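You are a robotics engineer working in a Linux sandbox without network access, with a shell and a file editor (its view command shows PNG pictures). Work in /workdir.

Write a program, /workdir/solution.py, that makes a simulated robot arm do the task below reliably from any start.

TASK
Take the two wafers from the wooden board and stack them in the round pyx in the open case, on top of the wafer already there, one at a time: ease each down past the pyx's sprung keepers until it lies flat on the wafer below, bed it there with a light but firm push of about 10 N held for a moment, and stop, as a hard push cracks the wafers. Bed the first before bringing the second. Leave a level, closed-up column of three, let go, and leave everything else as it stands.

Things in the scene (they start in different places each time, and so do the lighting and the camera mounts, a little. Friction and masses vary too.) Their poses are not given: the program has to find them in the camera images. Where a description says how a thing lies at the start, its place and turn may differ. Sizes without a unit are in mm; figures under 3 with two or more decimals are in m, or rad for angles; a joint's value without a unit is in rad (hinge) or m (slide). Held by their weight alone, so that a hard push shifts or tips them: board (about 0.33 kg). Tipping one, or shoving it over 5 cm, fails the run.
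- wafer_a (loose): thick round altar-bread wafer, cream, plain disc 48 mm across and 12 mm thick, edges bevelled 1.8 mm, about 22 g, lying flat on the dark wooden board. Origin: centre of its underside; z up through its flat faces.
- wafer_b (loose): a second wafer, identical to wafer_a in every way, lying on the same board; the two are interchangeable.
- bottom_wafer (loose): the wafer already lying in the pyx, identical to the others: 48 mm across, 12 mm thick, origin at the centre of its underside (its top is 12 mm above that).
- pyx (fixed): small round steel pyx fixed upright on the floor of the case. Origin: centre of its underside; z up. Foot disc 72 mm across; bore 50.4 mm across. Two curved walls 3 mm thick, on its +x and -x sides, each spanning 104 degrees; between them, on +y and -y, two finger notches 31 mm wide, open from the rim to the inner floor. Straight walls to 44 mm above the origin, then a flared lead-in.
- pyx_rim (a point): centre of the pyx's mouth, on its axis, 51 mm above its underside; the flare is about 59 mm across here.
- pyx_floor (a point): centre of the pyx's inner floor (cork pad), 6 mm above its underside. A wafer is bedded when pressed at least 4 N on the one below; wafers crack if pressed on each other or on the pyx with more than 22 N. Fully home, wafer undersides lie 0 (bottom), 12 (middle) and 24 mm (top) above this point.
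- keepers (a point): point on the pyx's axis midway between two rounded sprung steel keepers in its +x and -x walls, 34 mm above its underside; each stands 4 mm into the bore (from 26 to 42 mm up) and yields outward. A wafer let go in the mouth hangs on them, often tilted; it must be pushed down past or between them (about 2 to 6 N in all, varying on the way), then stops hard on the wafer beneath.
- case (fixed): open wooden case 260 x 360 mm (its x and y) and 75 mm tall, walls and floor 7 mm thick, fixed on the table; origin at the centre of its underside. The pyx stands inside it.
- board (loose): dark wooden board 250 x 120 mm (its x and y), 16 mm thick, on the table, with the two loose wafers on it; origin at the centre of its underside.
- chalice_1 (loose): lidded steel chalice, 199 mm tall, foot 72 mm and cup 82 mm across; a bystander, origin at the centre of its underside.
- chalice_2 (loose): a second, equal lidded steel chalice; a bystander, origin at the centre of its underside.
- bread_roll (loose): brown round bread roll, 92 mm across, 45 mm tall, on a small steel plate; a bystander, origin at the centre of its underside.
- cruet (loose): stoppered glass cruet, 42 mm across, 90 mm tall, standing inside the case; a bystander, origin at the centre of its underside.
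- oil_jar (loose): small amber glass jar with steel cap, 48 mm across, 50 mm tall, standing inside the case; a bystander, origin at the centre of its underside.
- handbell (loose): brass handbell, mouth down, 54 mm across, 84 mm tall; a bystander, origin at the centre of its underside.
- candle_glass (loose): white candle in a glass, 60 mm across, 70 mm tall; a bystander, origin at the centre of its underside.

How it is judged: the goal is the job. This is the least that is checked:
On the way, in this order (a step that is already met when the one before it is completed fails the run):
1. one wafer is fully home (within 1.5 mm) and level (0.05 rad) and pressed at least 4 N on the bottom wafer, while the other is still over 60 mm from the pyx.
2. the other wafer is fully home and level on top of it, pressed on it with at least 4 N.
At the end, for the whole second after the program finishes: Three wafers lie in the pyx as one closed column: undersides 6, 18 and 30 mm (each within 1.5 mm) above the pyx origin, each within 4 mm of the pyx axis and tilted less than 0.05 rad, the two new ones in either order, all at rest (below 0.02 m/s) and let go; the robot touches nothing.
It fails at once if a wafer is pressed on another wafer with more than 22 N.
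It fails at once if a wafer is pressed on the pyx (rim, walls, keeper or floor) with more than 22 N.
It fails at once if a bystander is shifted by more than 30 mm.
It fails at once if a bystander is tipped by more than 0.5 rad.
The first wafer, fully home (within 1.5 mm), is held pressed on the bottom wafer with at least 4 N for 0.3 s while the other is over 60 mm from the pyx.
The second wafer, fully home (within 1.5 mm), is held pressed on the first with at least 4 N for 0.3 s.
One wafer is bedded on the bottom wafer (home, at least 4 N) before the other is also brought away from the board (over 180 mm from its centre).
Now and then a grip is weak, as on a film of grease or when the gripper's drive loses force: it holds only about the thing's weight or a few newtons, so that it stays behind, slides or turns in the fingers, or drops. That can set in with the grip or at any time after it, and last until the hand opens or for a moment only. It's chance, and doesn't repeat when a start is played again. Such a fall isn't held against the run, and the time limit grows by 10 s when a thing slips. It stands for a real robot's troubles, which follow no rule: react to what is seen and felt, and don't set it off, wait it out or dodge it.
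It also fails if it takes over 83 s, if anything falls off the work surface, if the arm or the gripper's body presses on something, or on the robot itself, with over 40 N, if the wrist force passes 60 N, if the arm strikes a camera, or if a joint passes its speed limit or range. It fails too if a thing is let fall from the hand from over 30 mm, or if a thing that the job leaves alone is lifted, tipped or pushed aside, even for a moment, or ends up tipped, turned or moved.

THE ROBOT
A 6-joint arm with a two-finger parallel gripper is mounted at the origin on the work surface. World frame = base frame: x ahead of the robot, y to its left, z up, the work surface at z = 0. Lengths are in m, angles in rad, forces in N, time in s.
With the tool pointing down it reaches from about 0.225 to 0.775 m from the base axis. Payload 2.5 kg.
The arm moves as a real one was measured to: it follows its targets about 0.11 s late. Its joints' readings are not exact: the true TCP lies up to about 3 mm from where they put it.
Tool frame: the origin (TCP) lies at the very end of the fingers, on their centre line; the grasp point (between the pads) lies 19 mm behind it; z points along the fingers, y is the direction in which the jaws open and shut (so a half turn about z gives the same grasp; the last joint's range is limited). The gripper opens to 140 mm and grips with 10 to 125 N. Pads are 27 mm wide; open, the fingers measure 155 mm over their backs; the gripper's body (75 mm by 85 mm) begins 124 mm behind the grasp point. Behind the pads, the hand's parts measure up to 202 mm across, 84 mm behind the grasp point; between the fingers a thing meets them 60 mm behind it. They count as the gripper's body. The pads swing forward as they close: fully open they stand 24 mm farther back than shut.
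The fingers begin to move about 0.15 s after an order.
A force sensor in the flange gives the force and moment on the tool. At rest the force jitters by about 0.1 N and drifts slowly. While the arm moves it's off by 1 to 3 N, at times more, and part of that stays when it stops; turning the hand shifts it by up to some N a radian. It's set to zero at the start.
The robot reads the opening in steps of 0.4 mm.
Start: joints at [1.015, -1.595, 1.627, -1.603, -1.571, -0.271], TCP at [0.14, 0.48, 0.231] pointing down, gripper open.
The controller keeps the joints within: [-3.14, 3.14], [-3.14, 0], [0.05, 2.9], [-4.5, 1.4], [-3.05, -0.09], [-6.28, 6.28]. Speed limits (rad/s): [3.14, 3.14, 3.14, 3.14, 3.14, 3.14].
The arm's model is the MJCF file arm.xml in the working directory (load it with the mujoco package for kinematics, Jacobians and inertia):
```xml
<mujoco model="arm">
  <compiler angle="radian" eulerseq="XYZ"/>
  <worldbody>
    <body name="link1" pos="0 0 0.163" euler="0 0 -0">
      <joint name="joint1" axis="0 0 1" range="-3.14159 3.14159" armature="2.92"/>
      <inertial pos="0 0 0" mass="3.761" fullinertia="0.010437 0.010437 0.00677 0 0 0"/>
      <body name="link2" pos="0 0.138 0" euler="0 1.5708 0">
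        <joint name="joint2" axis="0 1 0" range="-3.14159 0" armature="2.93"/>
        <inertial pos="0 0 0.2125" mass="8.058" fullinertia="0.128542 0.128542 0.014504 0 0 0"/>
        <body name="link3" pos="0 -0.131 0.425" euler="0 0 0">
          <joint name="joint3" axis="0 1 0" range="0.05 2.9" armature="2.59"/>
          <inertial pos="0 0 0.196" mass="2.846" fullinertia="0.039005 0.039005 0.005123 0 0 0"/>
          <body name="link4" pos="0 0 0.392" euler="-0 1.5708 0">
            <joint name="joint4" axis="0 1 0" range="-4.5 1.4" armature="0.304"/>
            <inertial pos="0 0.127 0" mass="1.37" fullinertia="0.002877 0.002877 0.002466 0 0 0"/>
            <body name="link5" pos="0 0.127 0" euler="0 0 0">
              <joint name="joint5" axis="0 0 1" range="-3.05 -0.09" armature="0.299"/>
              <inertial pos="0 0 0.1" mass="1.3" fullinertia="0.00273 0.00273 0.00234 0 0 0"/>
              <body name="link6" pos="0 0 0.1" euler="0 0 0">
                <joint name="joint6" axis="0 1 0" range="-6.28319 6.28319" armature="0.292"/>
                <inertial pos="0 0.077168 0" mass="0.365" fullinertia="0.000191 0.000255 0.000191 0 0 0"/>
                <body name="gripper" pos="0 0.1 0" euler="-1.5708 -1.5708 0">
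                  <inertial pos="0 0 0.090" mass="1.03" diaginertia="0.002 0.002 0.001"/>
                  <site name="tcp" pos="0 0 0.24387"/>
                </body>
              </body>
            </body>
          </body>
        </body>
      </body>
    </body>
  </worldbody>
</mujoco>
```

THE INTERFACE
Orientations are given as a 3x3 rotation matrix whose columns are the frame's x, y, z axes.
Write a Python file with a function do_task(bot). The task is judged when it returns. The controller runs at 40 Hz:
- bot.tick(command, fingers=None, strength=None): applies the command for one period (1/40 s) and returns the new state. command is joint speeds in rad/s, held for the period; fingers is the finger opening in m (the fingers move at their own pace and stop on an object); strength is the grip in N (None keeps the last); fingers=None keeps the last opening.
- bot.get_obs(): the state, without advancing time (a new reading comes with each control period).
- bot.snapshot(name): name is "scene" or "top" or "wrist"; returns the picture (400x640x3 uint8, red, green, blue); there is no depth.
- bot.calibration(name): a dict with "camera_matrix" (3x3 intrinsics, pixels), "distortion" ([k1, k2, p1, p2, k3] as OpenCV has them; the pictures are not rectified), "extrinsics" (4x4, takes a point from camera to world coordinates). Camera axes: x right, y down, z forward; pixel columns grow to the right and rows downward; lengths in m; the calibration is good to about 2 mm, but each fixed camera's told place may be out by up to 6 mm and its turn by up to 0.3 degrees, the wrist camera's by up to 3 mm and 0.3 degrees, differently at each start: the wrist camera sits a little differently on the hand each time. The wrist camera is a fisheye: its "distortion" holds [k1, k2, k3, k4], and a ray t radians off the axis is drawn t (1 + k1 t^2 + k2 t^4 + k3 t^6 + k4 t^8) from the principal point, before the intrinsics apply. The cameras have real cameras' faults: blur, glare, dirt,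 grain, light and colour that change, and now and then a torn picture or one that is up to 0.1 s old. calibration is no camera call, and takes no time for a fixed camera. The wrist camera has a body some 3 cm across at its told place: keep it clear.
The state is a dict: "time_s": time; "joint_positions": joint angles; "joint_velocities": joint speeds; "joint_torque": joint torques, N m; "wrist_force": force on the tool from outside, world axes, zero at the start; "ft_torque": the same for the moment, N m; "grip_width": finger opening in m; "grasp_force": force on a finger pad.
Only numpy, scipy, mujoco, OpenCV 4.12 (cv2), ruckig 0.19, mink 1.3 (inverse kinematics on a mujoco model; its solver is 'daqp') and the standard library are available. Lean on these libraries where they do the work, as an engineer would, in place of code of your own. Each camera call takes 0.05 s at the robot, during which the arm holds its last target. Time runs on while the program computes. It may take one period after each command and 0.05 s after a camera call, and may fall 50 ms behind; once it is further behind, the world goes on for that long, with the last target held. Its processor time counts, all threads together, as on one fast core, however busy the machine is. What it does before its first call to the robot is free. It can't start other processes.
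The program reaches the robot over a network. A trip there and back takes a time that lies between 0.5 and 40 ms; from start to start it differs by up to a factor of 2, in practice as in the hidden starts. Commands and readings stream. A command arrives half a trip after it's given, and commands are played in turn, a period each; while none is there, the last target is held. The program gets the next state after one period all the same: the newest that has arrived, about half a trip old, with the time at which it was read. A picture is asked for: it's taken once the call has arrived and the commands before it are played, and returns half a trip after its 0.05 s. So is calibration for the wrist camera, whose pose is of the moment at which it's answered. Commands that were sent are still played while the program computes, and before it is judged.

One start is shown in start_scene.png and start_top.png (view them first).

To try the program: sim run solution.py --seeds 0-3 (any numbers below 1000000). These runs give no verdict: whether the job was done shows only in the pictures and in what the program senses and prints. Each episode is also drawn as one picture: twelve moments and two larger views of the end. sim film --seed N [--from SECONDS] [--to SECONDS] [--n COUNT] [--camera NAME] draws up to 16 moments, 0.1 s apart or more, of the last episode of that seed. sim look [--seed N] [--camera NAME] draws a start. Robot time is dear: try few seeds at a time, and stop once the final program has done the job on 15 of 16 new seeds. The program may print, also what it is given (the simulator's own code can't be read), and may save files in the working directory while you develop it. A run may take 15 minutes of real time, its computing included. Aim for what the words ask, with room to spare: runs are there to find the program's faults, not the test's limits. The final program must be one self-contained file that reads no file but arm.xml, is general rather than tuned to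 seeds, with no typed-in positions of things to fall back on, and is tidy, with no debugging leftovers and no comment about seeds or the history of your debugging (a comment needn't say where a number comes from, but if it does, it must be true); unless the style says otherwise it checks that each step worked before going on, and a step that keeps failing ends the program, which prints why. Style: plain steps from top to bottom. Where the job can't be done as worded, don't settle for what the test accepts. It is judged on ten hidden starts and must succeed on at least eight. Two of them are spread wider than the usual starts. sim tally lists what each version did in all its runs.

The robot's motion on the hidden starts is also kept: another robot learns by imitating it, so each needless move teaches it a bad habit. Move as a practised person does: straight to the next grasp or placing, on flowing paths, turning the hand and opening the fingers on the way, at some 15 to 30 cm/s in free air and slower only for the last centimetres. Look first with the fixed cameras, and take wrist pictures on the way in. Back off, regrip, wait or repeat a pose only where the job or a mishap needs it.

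View /workdir/start_scene.png

View /workdir/start_top.png

```bash
cd /workdir; ls -la; sim --help; sim run --help; sim look --help; sim film --help; nproc; python -V
```

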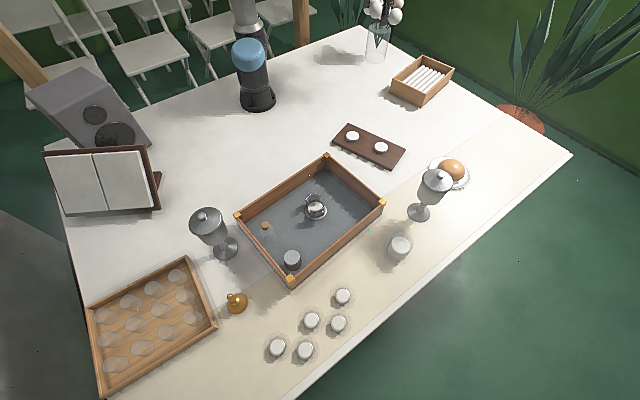

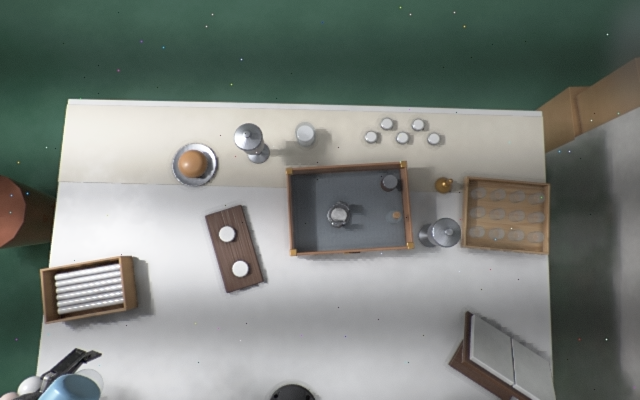

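```text
total 612
drwxr-xr-x  3 agent agent   4096 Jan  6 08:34 .
drwxr-xr-x 23 root  root    4096 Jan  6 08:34 ..
-rw-r--r--  1 agent agent   1910 Jan  1  1970 arm.xml
drwxr-xr-x  2 agent agent   4096 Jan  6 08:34 pics
-rw-r--r--  1 agent agent 317446 Jan  1  1970 start_scene.png
-rw-r--r--  1 agent agent 287354 Jan  1  1970 start_top.png
usage: sim [-h] {run,look,film,tally} ...

positional arguments:
  {run,look,film,tally}

options:
  -h, --help            show this help message and exit
usage: sim run [-h] [--seeds SEEDS] [--film] program

positional arguments:
  program

options:
  -h, --help     show this help message and exit
  --seeds SEEDS
  --film
usage: sim look [-h] [--seed SEED] [--camera CAMERA]

options:
  -h, --help       show this help message and exit
  --seed SEED
  --camera CAMERA
usage: sim film [-h] [--seed SEED] [--from START] [--to STOP] [--n N]
                [--camera CAMERA]

options:
  -h, --help       show this help message and exit
  --seed SEED
  --from START
  --to STOP
  --n N
  --camera CAMERA
4
Python 3.13.15
```

```bash
cd /workdir; sim look --seed 1; sim look --seed 2 --camera top; sim look --seed 2 --camera wrist; ls pics; sim tally
```

```text
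picture: /workdir/pics/look_1.png
picture: /workdir/pics/look_2.png
picture: /workdir/pics/look_3.png
look_1.png
look_2.png
look_3.png
no runs yet
```

View /workdir/pics/look_1.png

View /workdir/pics/look_2.png

View /workdir/pics/look_3.png

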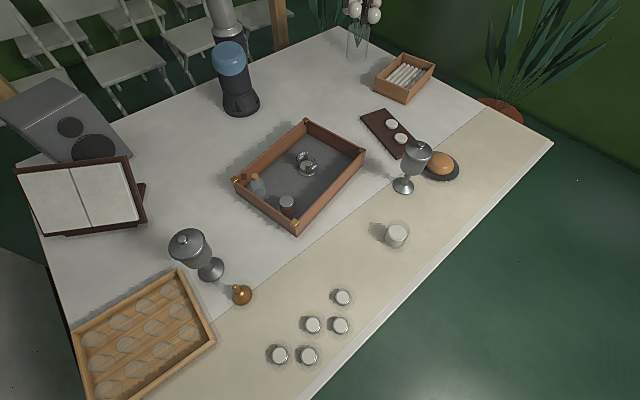

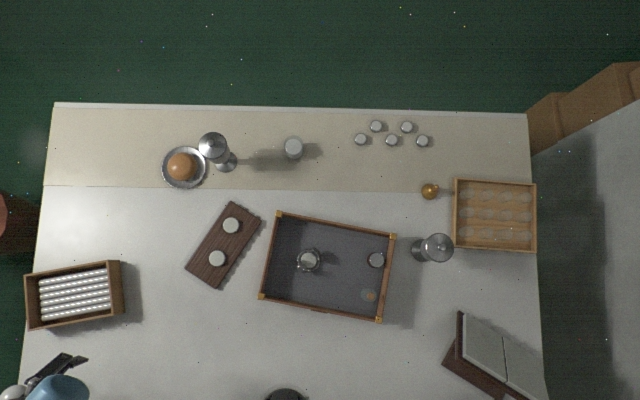

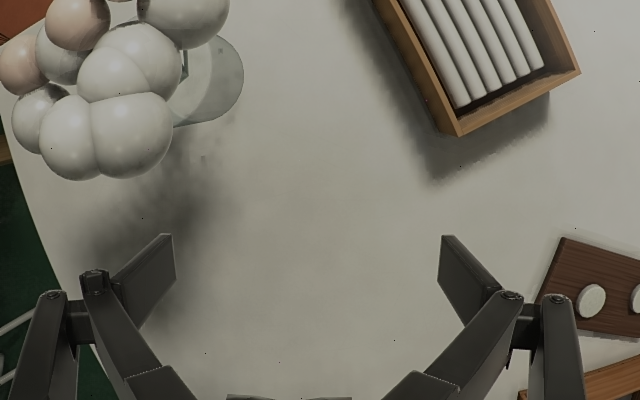

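```bash
cd /workdir; mkdir -p data dev; cat > dev/probe0.py <<'E'
import numpy as np, pickle, os, time
def do_task(bot):
    d={}
    for n in ("top","scene","wrist"):
        d[n]=bot.snapshot(n); d[n+"_cal"]=bot.calibration(n)
    d["obs"]=bot.get_obs()
    k=len([f for f in os.listdir("/workdir/data") if f.startswith("s_")])
    pickle.dump(d,open("/workdir/data/s_%d_%d.pkl"%(k,int(d["top"].sum())%10000),"wb"))
    print(k,int(d["top"].sum())%10000)
    if k==0:
        np.set_printoptions(precision=4,suppress=True)
        for n in ("top","scene","wrist"): print(n,d[n+"_cal"])
        print(d["obs"])
E
sim run dev/probe0.py --seeds 0-11; ls data
```

```text
seed 0: ran (1.45 s)
  peaks (forces smoothed over 0.04 s; joint_speed as a share of its limit): {'wrist_N': 0.03, 'joint_speed': 0.0}
  printed:
    3 8755
seed 1: ran (1.45 s)
  peaks (forces smoothed over 0.04 s; joint_speed as a share of its limit): {'wrist_N': 0.03, 'joint_speed': 0.0}
  printed:
    1 9377
seed 2: ran (1.45 s)
  peaks (forces smoothed over 0.04 s; joint_speed as a share of its limit): {'wrist_N': 0.03, 'joint_speed': 0.0}
  printed:
    0 5963
    top {'camera_matrix': array([[392.13,   0.  , 325.23],
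           [  0.  , 391.63, 207.35],
           [  0.  ,   0.  ,   1.  ]]), 'distortion': array([-0.0497,  0.0605,  0.0004,  0.0007, -0.0203]), 'extrinsics': array([[ 0.0145, -0.9878,  0.1548,  0.4321],
           [-0.9995, -0.0185, -0.0246, -0.0794],
           [ 0.0272, -0.1544, -0.9876,  1.2196],
           [ 0.    ,  0.    ,  0.    ,  1.    ]])}
    scene {'camera_matrix': array([[275.2222,   0.    , 319.5   ],
           [  0.    , 275.2222, 199.5   ],
           [  0.    ,   0.    ,   1.    ]]), 'distortion': array([-0.0033,  0.0014,  0.    ,  0.    ,  0.    ]), 'extrinsics': array([[ 0.6011,  0.6823, -0.4162,  0.9551],
           [ 0.7991, -0.5199,  0.3018, -0.3584],
           [-0.0105, -0.514 , -0.8577,  0.7621],
           [ 0.    ,  0.    ,  0.    ,  1.    ]])}
    wrist {'camera_matrix': array([[419.3,   0. , 319.5],
           [  0. , 419. , 199.5],
           [  0. ,   0. ,   1. ]]), 'distortion': array([-0.012,  0.   ,  0.   ,  0.   ]), 'extrinsics': array([[ 0.9596, -0.274 , -0.0638,  0.1709],
           [-0.2813, -0.9339, -0.2208,  0.5501],
           [ 0.0009,  0.2298, -0.9732,  0.4542],
           [ 0.    ,  0.    ,  0.    ,  1.    ]])}
    {'time_s': 0.15, 'joint_positions': array([ 1.0147, -1.5945,  1.6272, -1.6035, -1.5708, -0.2713]), 'joint_velocities': array([-0.0003, -0.0004, -0.0004, -0.0004, -0.    , -0.0002]), 'joint_torque': array([  0.0016, -22.5163, -23.6958,  -2.6309,   0.0087,  -0.0051]), 'wrist_force': array([-0.0899,  0.0256,  0.0715]), 'ft_torque': array([0.0052, 0.0025, 0.0016]), 'grasp_force': 0.0, 'grip_width': 0.14}
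seed 3: ran (1.45 s)
  peaks (forces smoothed over 0.04 s; joint_speed as a share of its limit): {'wrist_N': 0.03, 'joint_speed': 0.0}
  printed:
    2 8183
seed 4: ran (1.45 s)
  peaks (forces smoothed over 0.04 s; joint_speed as a share of its limit): {'wrist_N': 0.03, 'joint_speed': 0.0}
  printed:
    4 5041
seed 5: ran (1.45 s)
  peaks (forces smoothed over 0.04 s; joint_speed as a share of its limit): {'wrist_N': 0.03, 'joint_speed': 0.0}
  printed:
    5 4335
seed 6: ran (1.45 s)
  peaks (forces smoothed over 0.04 s; joint_speed as a share of its limit): {'wrist_N': 0.03, 'joint_speed': 0.0}
  printed:
    7 7862
seed 7: ran (1.45 s)
  peaks (forces smoothed over 0.04 s; joint_speed as a share of its limit): {'wrist_N': 0.03, 'joint_speed': 0.0}
  printed:
    6 7766
seed 8: ran (1.45 s)
  peaks (forces smoothed over 0.04 s; joint_speed as a share of its limit): {'wrist_N': 0.03, 'joint_speed': 0.0}
  printed:
    8 7780
seed 9: ran (1.45 s)
  peaks (forces smoothed over 0.04 s; joint_speed as a share of its limit): {'wrist_N': 0.03, 'joint_speed': 0.0}
  printed:
    9 7012
seed 10: ran (1.45 s)
  peaks (forces smoothed over 0.04 s; joint_speed as a share of its limit): {'wrist_N': 0.03, 'joint_speed': 0.0}
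  printed:
    11 3385
seed 11: ran (1.45 s)
  peaks (forces smoothed over 0.04 s; joint_speed as a share of its limit): {'wrist_N': 0.03, 'joint_speed': 0.0}
  printed:
    10 3725
12 run
s_0_5963.pkl
s_10_3725.pkl
s_11_3385.pkl
s_1_9377.pkl
s_2_8183.pkl
s_3_8755.pkl
s_4_5041.pkl
s_5_4335.pkl
s_6_7766.pkl
s_7_7862.pkl
s_8_7780.pkl
s_9_7012.pkl
```

```bash
cd /workdir; cat > dev/ortho.py <<'E'
import numpy as np, cv2, pickle, glob
def proj(cal,P):
    T=cal["extrinsics"]; pc=(P-T[:3,3])@T[:3,:3]
    return cv2.projectPoints(pc.reshape(-1,1,3),np.zeros(3),np.zeros(3),cal["camera_matrix"],cal["distortion"])[0].reshape(P.shape[:-1]+(2,))
def ortho(im,cal,z,x0,x1,y0,y1,r):
    X,Y=np.meshgrid(np.arange(x1,x0,-r),np.arange(y1,y0,-r),indexing="ij")
    uv=proj(cal,np.dstack([X,Y,np.full_like(X,z)])).astype("f")
    return cv2.remap(im,uv[...,0],uv[...,1],cv2.INTER_CUBIC)
if __name__=="__main__":
  fs=sorted(glob.glob("data/s_*"),key=lambda f:int(f.split("_")[1]))
  for cam in("top","scene"):
    t=[ortho(d[cam],d[cam+"_cal"],0.03,0.2,0.85,-0.55,0.5,0.0018) for d in (pickle.load(open(f,"rb")) for f in fs)]
    cv2.imwrite(f"pics/o_{cam}.png",np.vstack([np.hstack(t[i:i+3]) for i in range(0,12,3)])[...,::-1])
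E
python dev/ortho.py
```

View /workdir/pics/o_top.png

View /workdir/pics/o_scene.png

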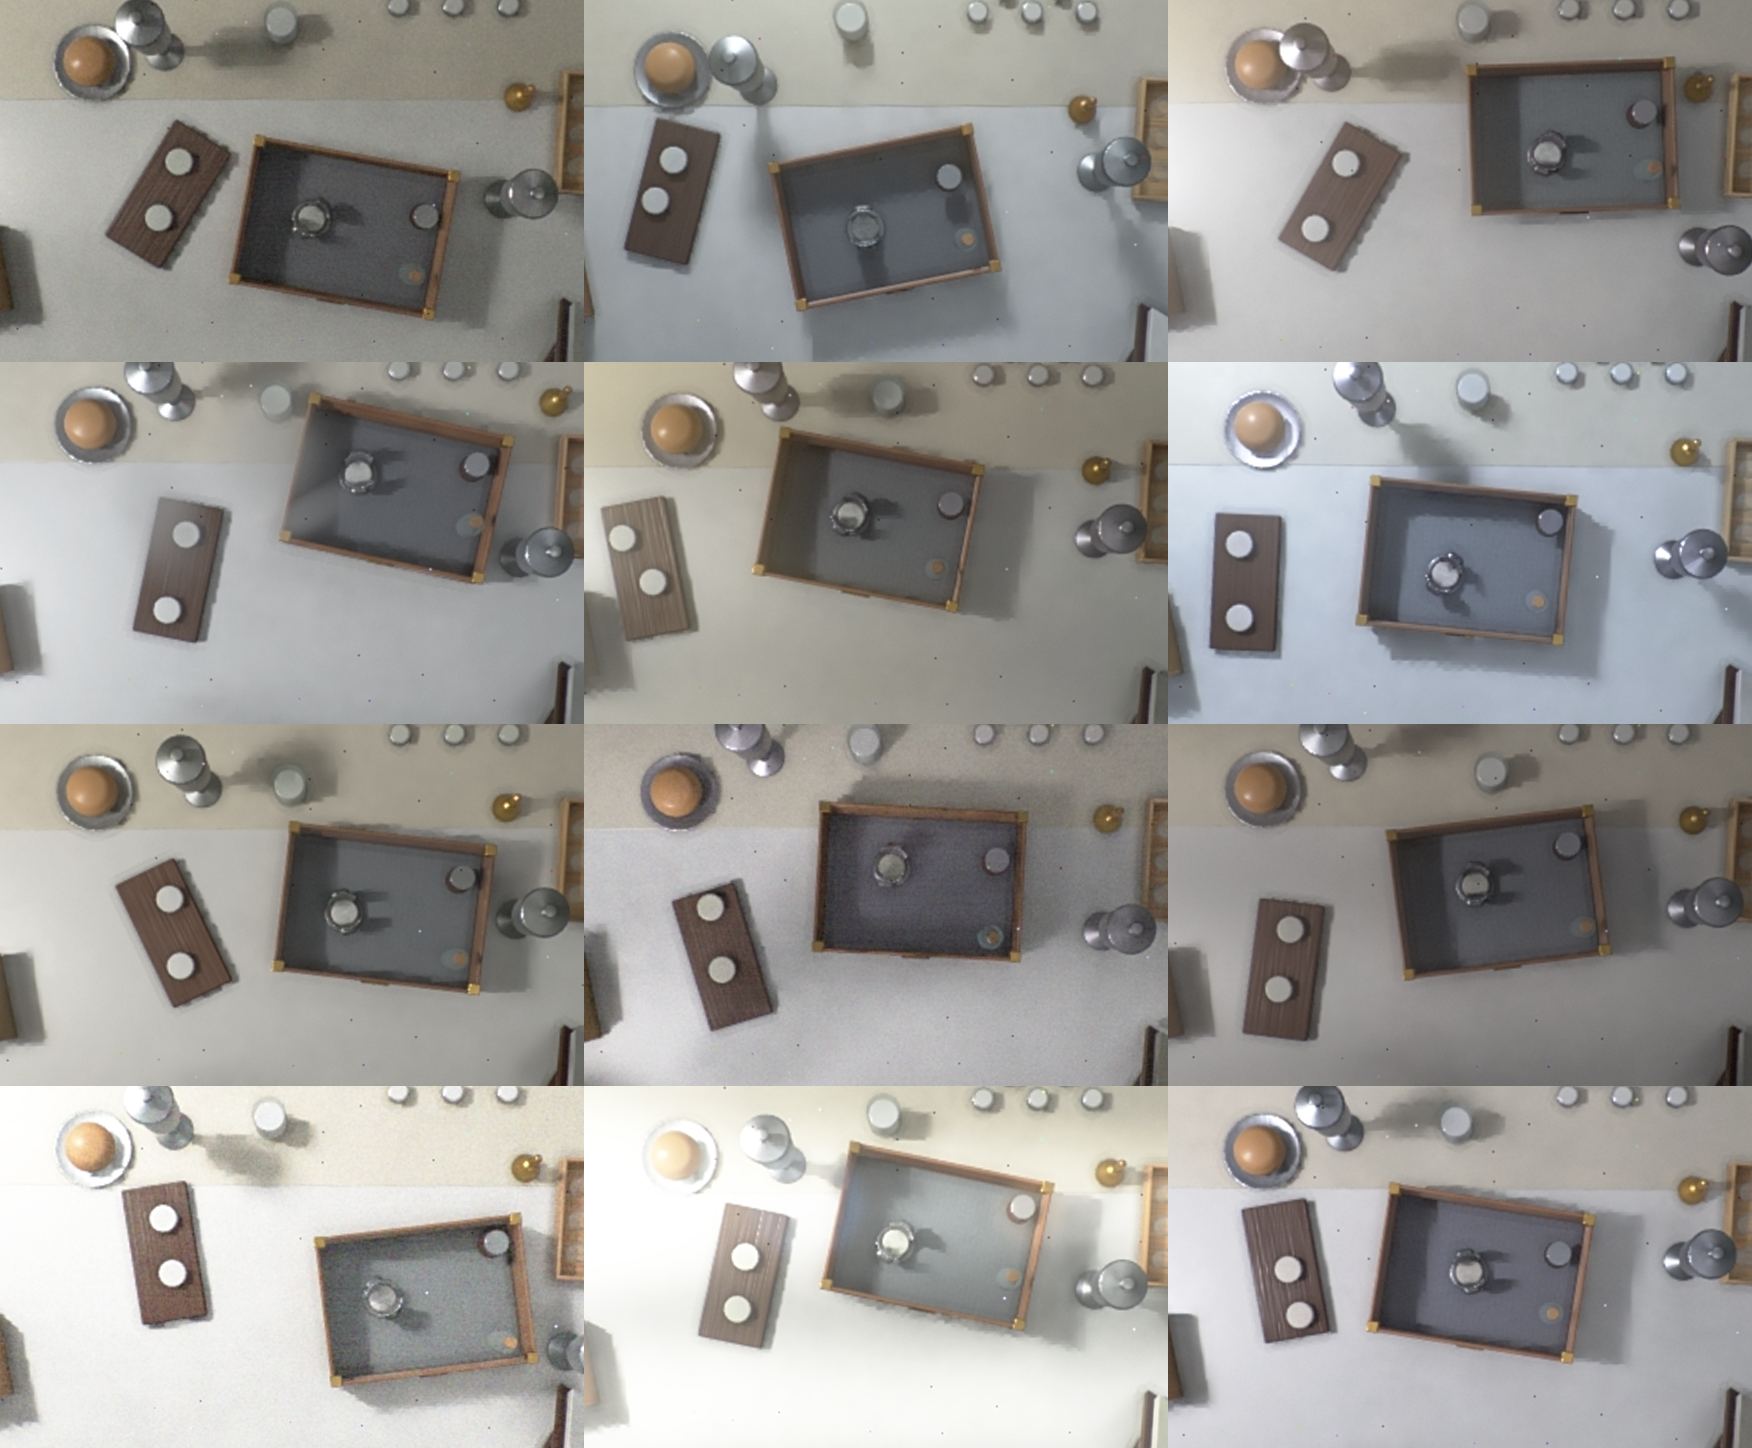

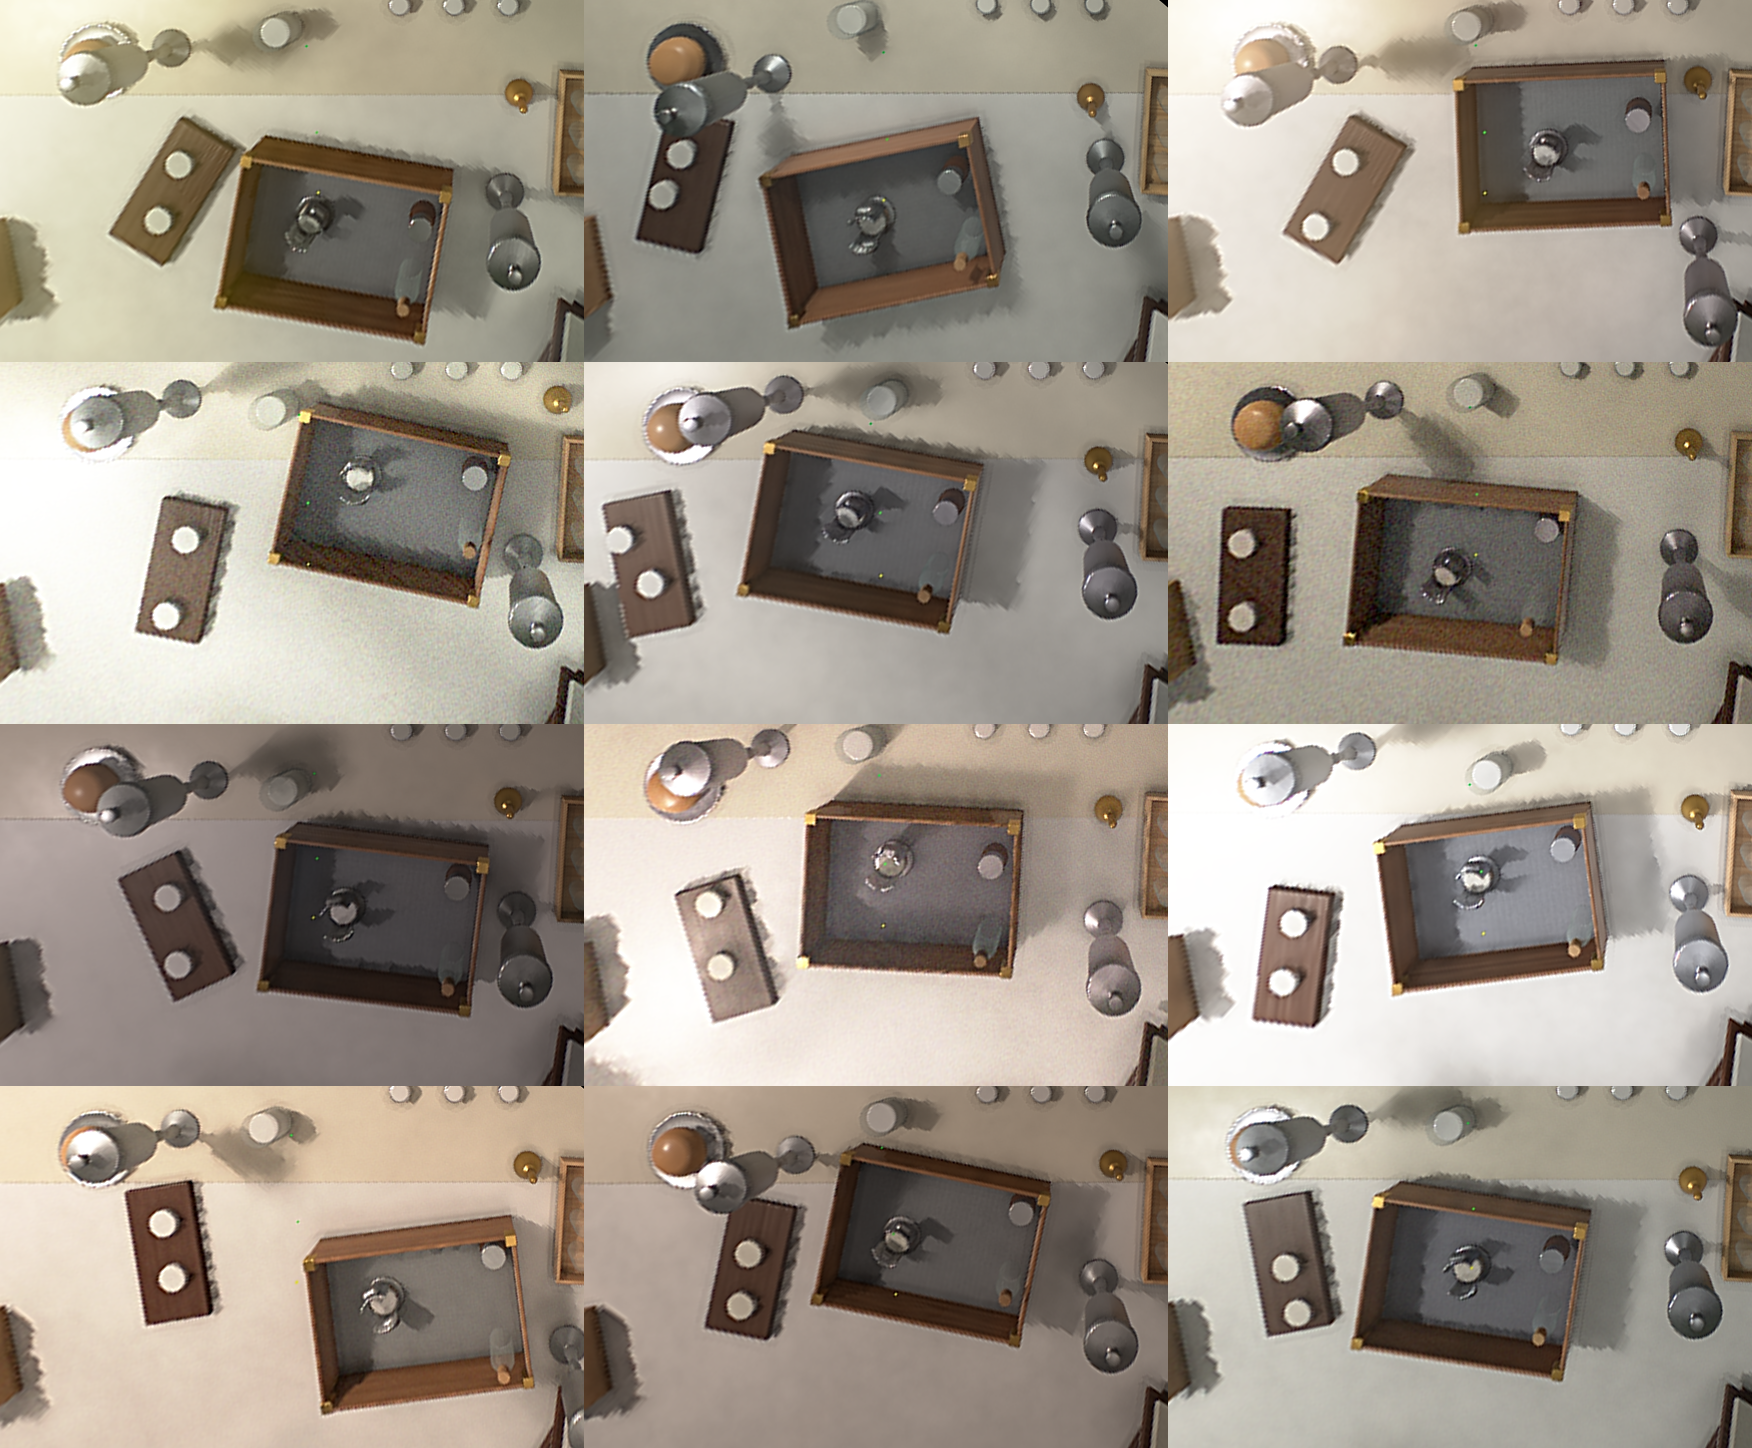

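```bash
cd /workdir; cat > dev/coarse.py <<'E'
import numpy as np, cv2, pickle, glob, time, sys
from scipy import ndimage
sys.path.insert(0,"dev")
from ortho import proj
class Plan:
    def __init__(s,im,cal,z,lo,hi,r):
        s.lo=np.array(lo); s.r=r
        X,Y=np.meshgrid(np.arange(lo[0],hi[0],r),np.arange(lo[1],hi[1],r))
        T=cal["extrinsics"]; K=cal["camera_matrix"]
        pc=(np.dstack([X,Y,np.full_like(X,z)])-T[:3,3])@T[:3,:3]
        x,y=pc[...,0]/pc[...,2],pc[...,1]/pc[...,2]; r2=x*x+y*y; k=cal["distortion"]
        f=1+r2*(k[0]+r2*(k[1]+r2*k[4]))
        s.im=cv2.remap(im,(K[0,0]*x*f+K[0,2]).astype("f"),(K[1,1]*y*f+K[1,2]).astype("f"),cv2.INTER_LINEAR,borderMode=cv2.BORDER_REPLICATE).astype("f")
def wood(im):
    g=cv2.GaussianBlur(im,(0,0),0.8)+8
    red=np.log(g[...,0]/g[...,1])
    return np.clip((red-np.median(red))/0.12,0,1)
fs=sorted(glob.glob("data/s_*"),key=lambda f:int(f.split("_")[1]))
t=[]
for f in fs:
    d=pickle.load(open(f,"rb"))
    p=Plan(d["top"],d["top_cal"],0.03,(0.1,-0.65),(0.9,0.65),0.003)
    t.append(wood(p.im).T[::-1,::-1]*255)
cv2.imwrite("pics/a.png",np.vstack([np.hstack(t[i:i+4]) for i in range(0,12,4)]))
E
python dev/coarse.py
```

View /workdir/pics/a.png

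```text
[ WARN:0@0.210] global loadsave.cpp:1063 imwrite_ Unsupported depth image for selected encoder is fallbacked to CV_8U.
```

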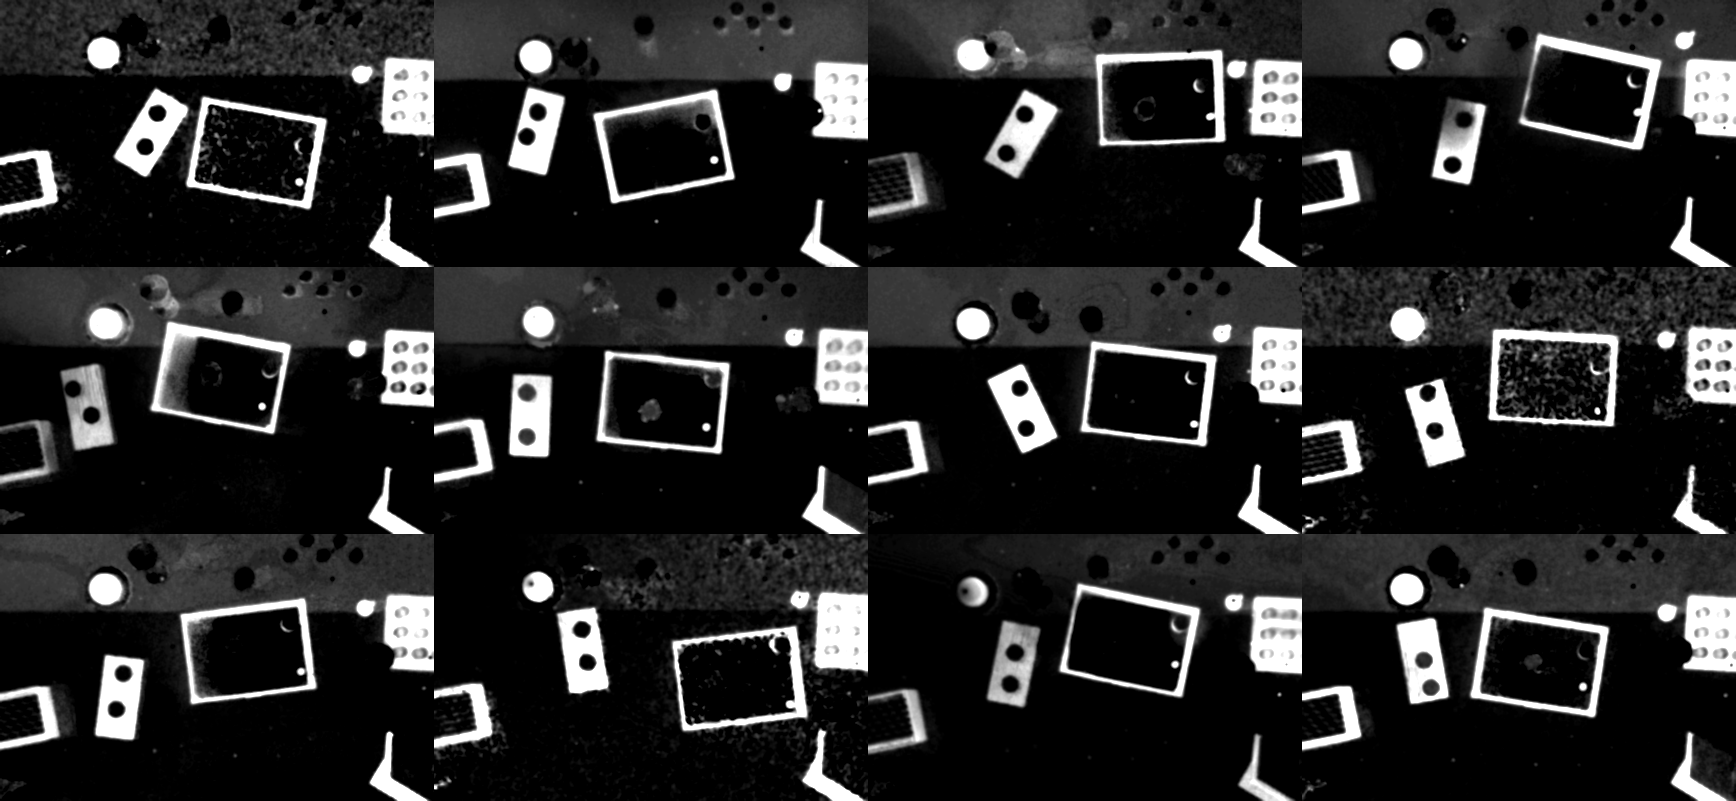

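```bash
cd /workdir; cat > dev/p1_head.py <<'E'
"""Stack the two wafers from the board in the pyx, bedding each with a light push."""
from collections import deque
from dataclasses import dataclass

import cv2
import mink
import mujoco
import numpy as np
from ruckig import InputParameter, Ruckig, Trajectory
from scipy import ndimage
from scipy.optimize import least_squares
from scipy.spatial.transform import Rotation

cv2.setNumThreads(1)

DT = 1 / 40

# Sizes of the things, m.
WAFER_R, WAFER_H, BEVEL = 0.024, 0.012, 0.0018
BOARD_SIZE, BOARD_H = (0.250, 0.120), 0.016
CASE_SIZE, CASE_H, CASE_WALL = (0.260, 0.360), 0.075, 0.007
PYX_FLOOR = CASE_WALL + 0.006
PYX_RIM = CASE_WALL + 0.051


class Failure(Exception):
    """A step that cannot be completed; the message says why."""


# ---------------------------------------------------------------- cameras

class View:
    """One picture with the calibration that belongs to it."""

    def __init__(self, image, calibration, fisheye=False):
        self.image = image
        self.matrix = np.asarray(calibration["camera_matrix"], float)
        self.distortion = np.asarray(calibration["distortion"], float)
        self.pose = np.asarray(calibration["extrinsics"], float)
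        self.fisheye = fisheye

    def project(self, points):
        """Pixels of world points, for an array of any shape (..., 3)."""
        local = (points - self.pose[:3, 3]) @ self.pose[:3, :3]
        flat = local.reshape(-1, 1, 3)
        lens = cv2.fisheye if self.fisheye else cv2
        pixels = lens.projectPoints(flat, np.zeros(3), np.zeros(3), self.matrix, self.distortion)[0]
        return pixels.reshape(points.shape[:-1] + (2,))

    def plan(self, grid, z):
        """The picture redrawn on a level grid at height z."""
        coarse = 8
        rows, cols = np.mgrid[0:grid.shape[0] // coarse + 3, 0:grid.shape[1] // coarse + 3]
        cells = (np.dstack([cols, rows]) - 0.5) * coarse - 0.5
        points = np.dstack([grid.origin + cells * grid.step, np.full(rows.shape, z)])
        pixels = cv2.resize(self.project(points).astype(np.float32), None, fx=coarse, fy=coarse)
        pixels = pixels[coarse:coarse + grid.shape[0], coarse:coarse + grid.shape[1]]
        drawn = cv2.remap(self.image, pixels, None, cv2.INTER_LINEAR, borderMode=cv2.BORDER_REPLICATE)
        return drawn.astype(np.float32)


class Grid:
    """A level raster; columns run along world x and rows along world y."""

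    def __init__(self, centre, half_size, step):
        half = np.ones(2) * half_size
        self.origin, self.step = np.asarray(centre) - half, step
        cols, rows = np.round(2 * half / step).astype(int) + 1
        self.shape = (rows, cols)

    def points(self):
        rows, cols = np.indices(self.shape)
        return self.origin + np.dstack([cols, rows]) * self.step

    def peak(self, score):
        """Place and value of the best score."""
        row, col = np.unravel_index(np.argmax(score), score.shape)
        return self.origin + np.array([col, row]) * self.step, float(score[row, col])


@dataclass
class Box:
    """A rectangle on the table."""
    centre: np.ndarray
    yaw: float
    size: tuple

    def inset(self, points):
        """How far points lie inside the outline (negative outside)."""
        local = (points - self.centre) @ turn(self.yaw)[:2, :2]
        return np.min(np.array(self.size) / 2 - np.abs(local), axis=-1)


def turn(yaw):
    c, s = np.cos(yaw), np.sin(yaw)
    return np.array([[c, -s, 0], [s, c, 0], [0, 0, 1]])


def woodiness(plan):
    """0 to 1: how much redder each cell is than the table."""
    smooth = cv2.GaussianBlur(plan, (0, 0), 0.7) + 8
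    red = np.log(smooth[..., 0] / smooth[..., 1])
    return np.clip((red - np.median(red)) / 0.12, 0, 1)


def brightness(plan):
    return np.log(plan.mean(axis=2) + 10)


def ring_mean(values, step, inner, outer):
    """Mean of the values over a ring round every cell."""
    radius = np.linalg.norm(Grid((0, 0), np.ceil(outer / step) * step, step).points(), axis=2)
    ring = ((radius >= inner) & (radius <= outer)).astype(np.float32)
    return cv2.filter2D(values, -1, ring / ring.sum(), borderType=cv2.BORDER_REPLICATE)


def find_box(views, size, z, bands):
    """Best place of a wooden rectangle. A band is (from, to, weight), as insets from its outline."""
    def search(grid, yaws):
        wood = np.mean([woodiness(view.plan(grid, z)) for view in views], axis=0)
        reach = np.ceil((np.hypot(*size) / 2 + 0.03) / grid.step) * grid.step
        cells = Grid((0, 0), reach, grid.step).points()
        found = []
        for yaw in yaws:
            inset = Box(np.zeros(2), yaw, size).inset(cells)
            masks = [((inset >= low) & (inset < high), weight) for low, high, weight in bands]
            kernel = sum(weight * mask / mask.sum() for mask, weight in masks)
            centre, score = grid.peak(cv2.filter2D(wood, -1, kernel, borderType=cv2.BORDER_CONSTANT))
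            found.append((score, Box(centre, yaw, size)))
        return max(found, key=lambda item: item[0])

    _, box = search(Grid((0.5, 0), (0.42, 0.66), 0.008), np.radians(np.arange(-90, 90, 6)))
    return search(Grid(box.centre, 0.28, 0.004), box.yaw + np.radians(np.arange(-4, 5, 2)))


def find_wafers(views, board):
    """The two pale discs on the board, as (score, place)."""
    grid = Grid(board.centre, 0.17, 0.002)
    score = 0
    for view in views:
        plan = view.plan(grid, BOARD_H + WAFER_H)
        light = brightness(plan)
        score += (ring_mean(light, grid.step, 0, 0.021) - ring_mean(light, grid.step, 0.027, 0.033)) / len(views)
    cells = grid.points()
    score[board.inset(cells) < 0.008] = -1
    found = []
    for _ in range(2):
        place, value = grid.peak(score)
        found.append((value, place))
        score[np.linalg.norm(cells - place, axis=2) < 0.044] = -1
    return found, score.max()


def find_pyx(views, case):
    """The glinting, many-edged thing in the case that has no amber or cork colour."""
    grid = Grid(case.centre, 0.22, 0.002)
    score = 0
    for view in views:
        plan = view.plan(grid, PYX_FLOOR + WAFER_H)
        light = cv2.GaussianBlur(brightness(plan), (0, 0), 0.8)
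        edges = np.hypot(*np.gradient(light))
        score += ring_mean(edges, grid.step, 0, 0.036) - ring_mean(edges, grid.step, 0.042, 0.054) - 0.1*ring_mean(woodiness(plan), grid.step, 0, 0.036)
    score[case.inset(grid.points()) < 0.045] = -1
    place, value = grid.peak(score)
    score[np.linalg.norm(grid.points() - place, axis=2) < 0.06] = -1
    return place, value, score.max()
E
cat > dev/t1.py <<'E'
exec(open("dev/p1_head.py").read())
import glob,pickle,time
np.set_printoptions(precision=3,suppress=True)
fs=sorted(glob.glob("data/s_*"),key=lambda f:int(f.split("_")[1]))
t=[]
for f in fs:
    d=pickle.load(open(f,"rb"))
    V=[View(d[n],d[n+"_cal"]) for n in("top","scene")]
    t0=time.process_time()
    sb,b=find_box(V,BOARD_SIZE,BOARD_H,[(0,1,1),(-0.025,-0.005,-1)])
    sc,c=find_box(V,CASE_SIZE,CASE_H,[(-0.002,0.010,1),(-0.03,-0.01,-0.5),(0.04,1,-0.5)])
    w,w3=find_wafers(V,b); p=find_pyx(V,c)
    print("%.2fs b%.2f c%.2f"%(time.process_time()-t0,sb,sc),b.centre,round(b.yaw,2),c.centre,round(c.yaw,2),np.array([w[0][0],w[1][0],w3]),p[0],np.array(p[1:]))
    g=Grid(p[0],0.06,0.0005)
    t.append(np.vstack([v.plan(g,0.025).transpose(1,0,2)[::-1,::-1] for v in V]))
cv2.imwrite("pics/a.png",np.vstack([np.hstack(t[i:i+6]) for i in range(0,12,6)])[...,::-1].astype("u1"))
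E
python dev/t1.py
```

View /workdir/pics/a.png

```text
0.13s b0.79 c0.79 [0.5 0.2] -0.56 [ 0.44  -0.116] -0.17 [0.817 0.78  0.08 ] [ 0.46 -0.06] [0.116 0.011]
0.13s b0.70 c0.60 [0.508 0.34 ] -0.24 [ 0.468 -0.052] 0.21 [0.746 0.659 0.052] [ 0.434 -0.004] [0.064 0.042]
0.13s b0.77 c0.74 [0.5   0.192] -0.52 [ 0.6  -0.22] 0.03 [0.713 0.701 0.052] [ 0.578 -0.186] [0.115 0.04 ]
0.13s b0.69 c0.84 [0.468 0.184] -0.21 [ 0.616 -0.212] -0.21 [0.692 0.584 0.081] [ 0.65  -0.146] [0.106 0.023]
0.12s b0.66 c0.79 [0.48  0.396] 0.17 [ 0.564 -0.016] -0.17 [0.732 0.523 0.098] [0.58  0.018] [0.13  0.024]
0.12s b0.82 c0.73 [0.456 0.364] -0.03 [ 0.492 -0.044] -0.1 [1.059 1.021 0.109] [ 0.474 -0.006] [0.093 0.046]
0.13s b0.82 c0.80 [0.476 0.192] 0.45 [ 0.516 -0.188] -0.14 [0.938 0.863 0.115] [ 0.518 -0.116] [0.122 0.024]
0.12s b0.70 c0.76 [0.436 0.256] 0.28 [ 0.568 -0.104] -0.03 [0.726 0.693 0.097] [ 0.602 -0.054] [0.082 0.02 ]
0.12s b0.75 c0.64 [0.416 0.292] -0.14 [ 0.552 -0.096] 0.1 [0.644 0.62  0.095] [ 0.57  -0.054] [0.115 0.026]
0.12s b0.78 c0.83 [0.548 0.208] 0.17 [ 0.464 -0.26 ] 0.1 [0.935 0.897 0.113] [ 0.468 -0.188] [0.098 0.033]
0.12s b0.66 c0.71 [0.516 0.212] -0.21 [ 0.58  -0.136] -0.21 [0.834 0.785 0.101] [ 0.576 -0.062] [0.115 0.013]
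0.12s b0.80 c0.80 [0.52  0.292] 0.17 [ 0.516 -0.064] -0.17 [0.903 0.861 0.109] [ 0.528 -0.032] [0.104 0.043]
```

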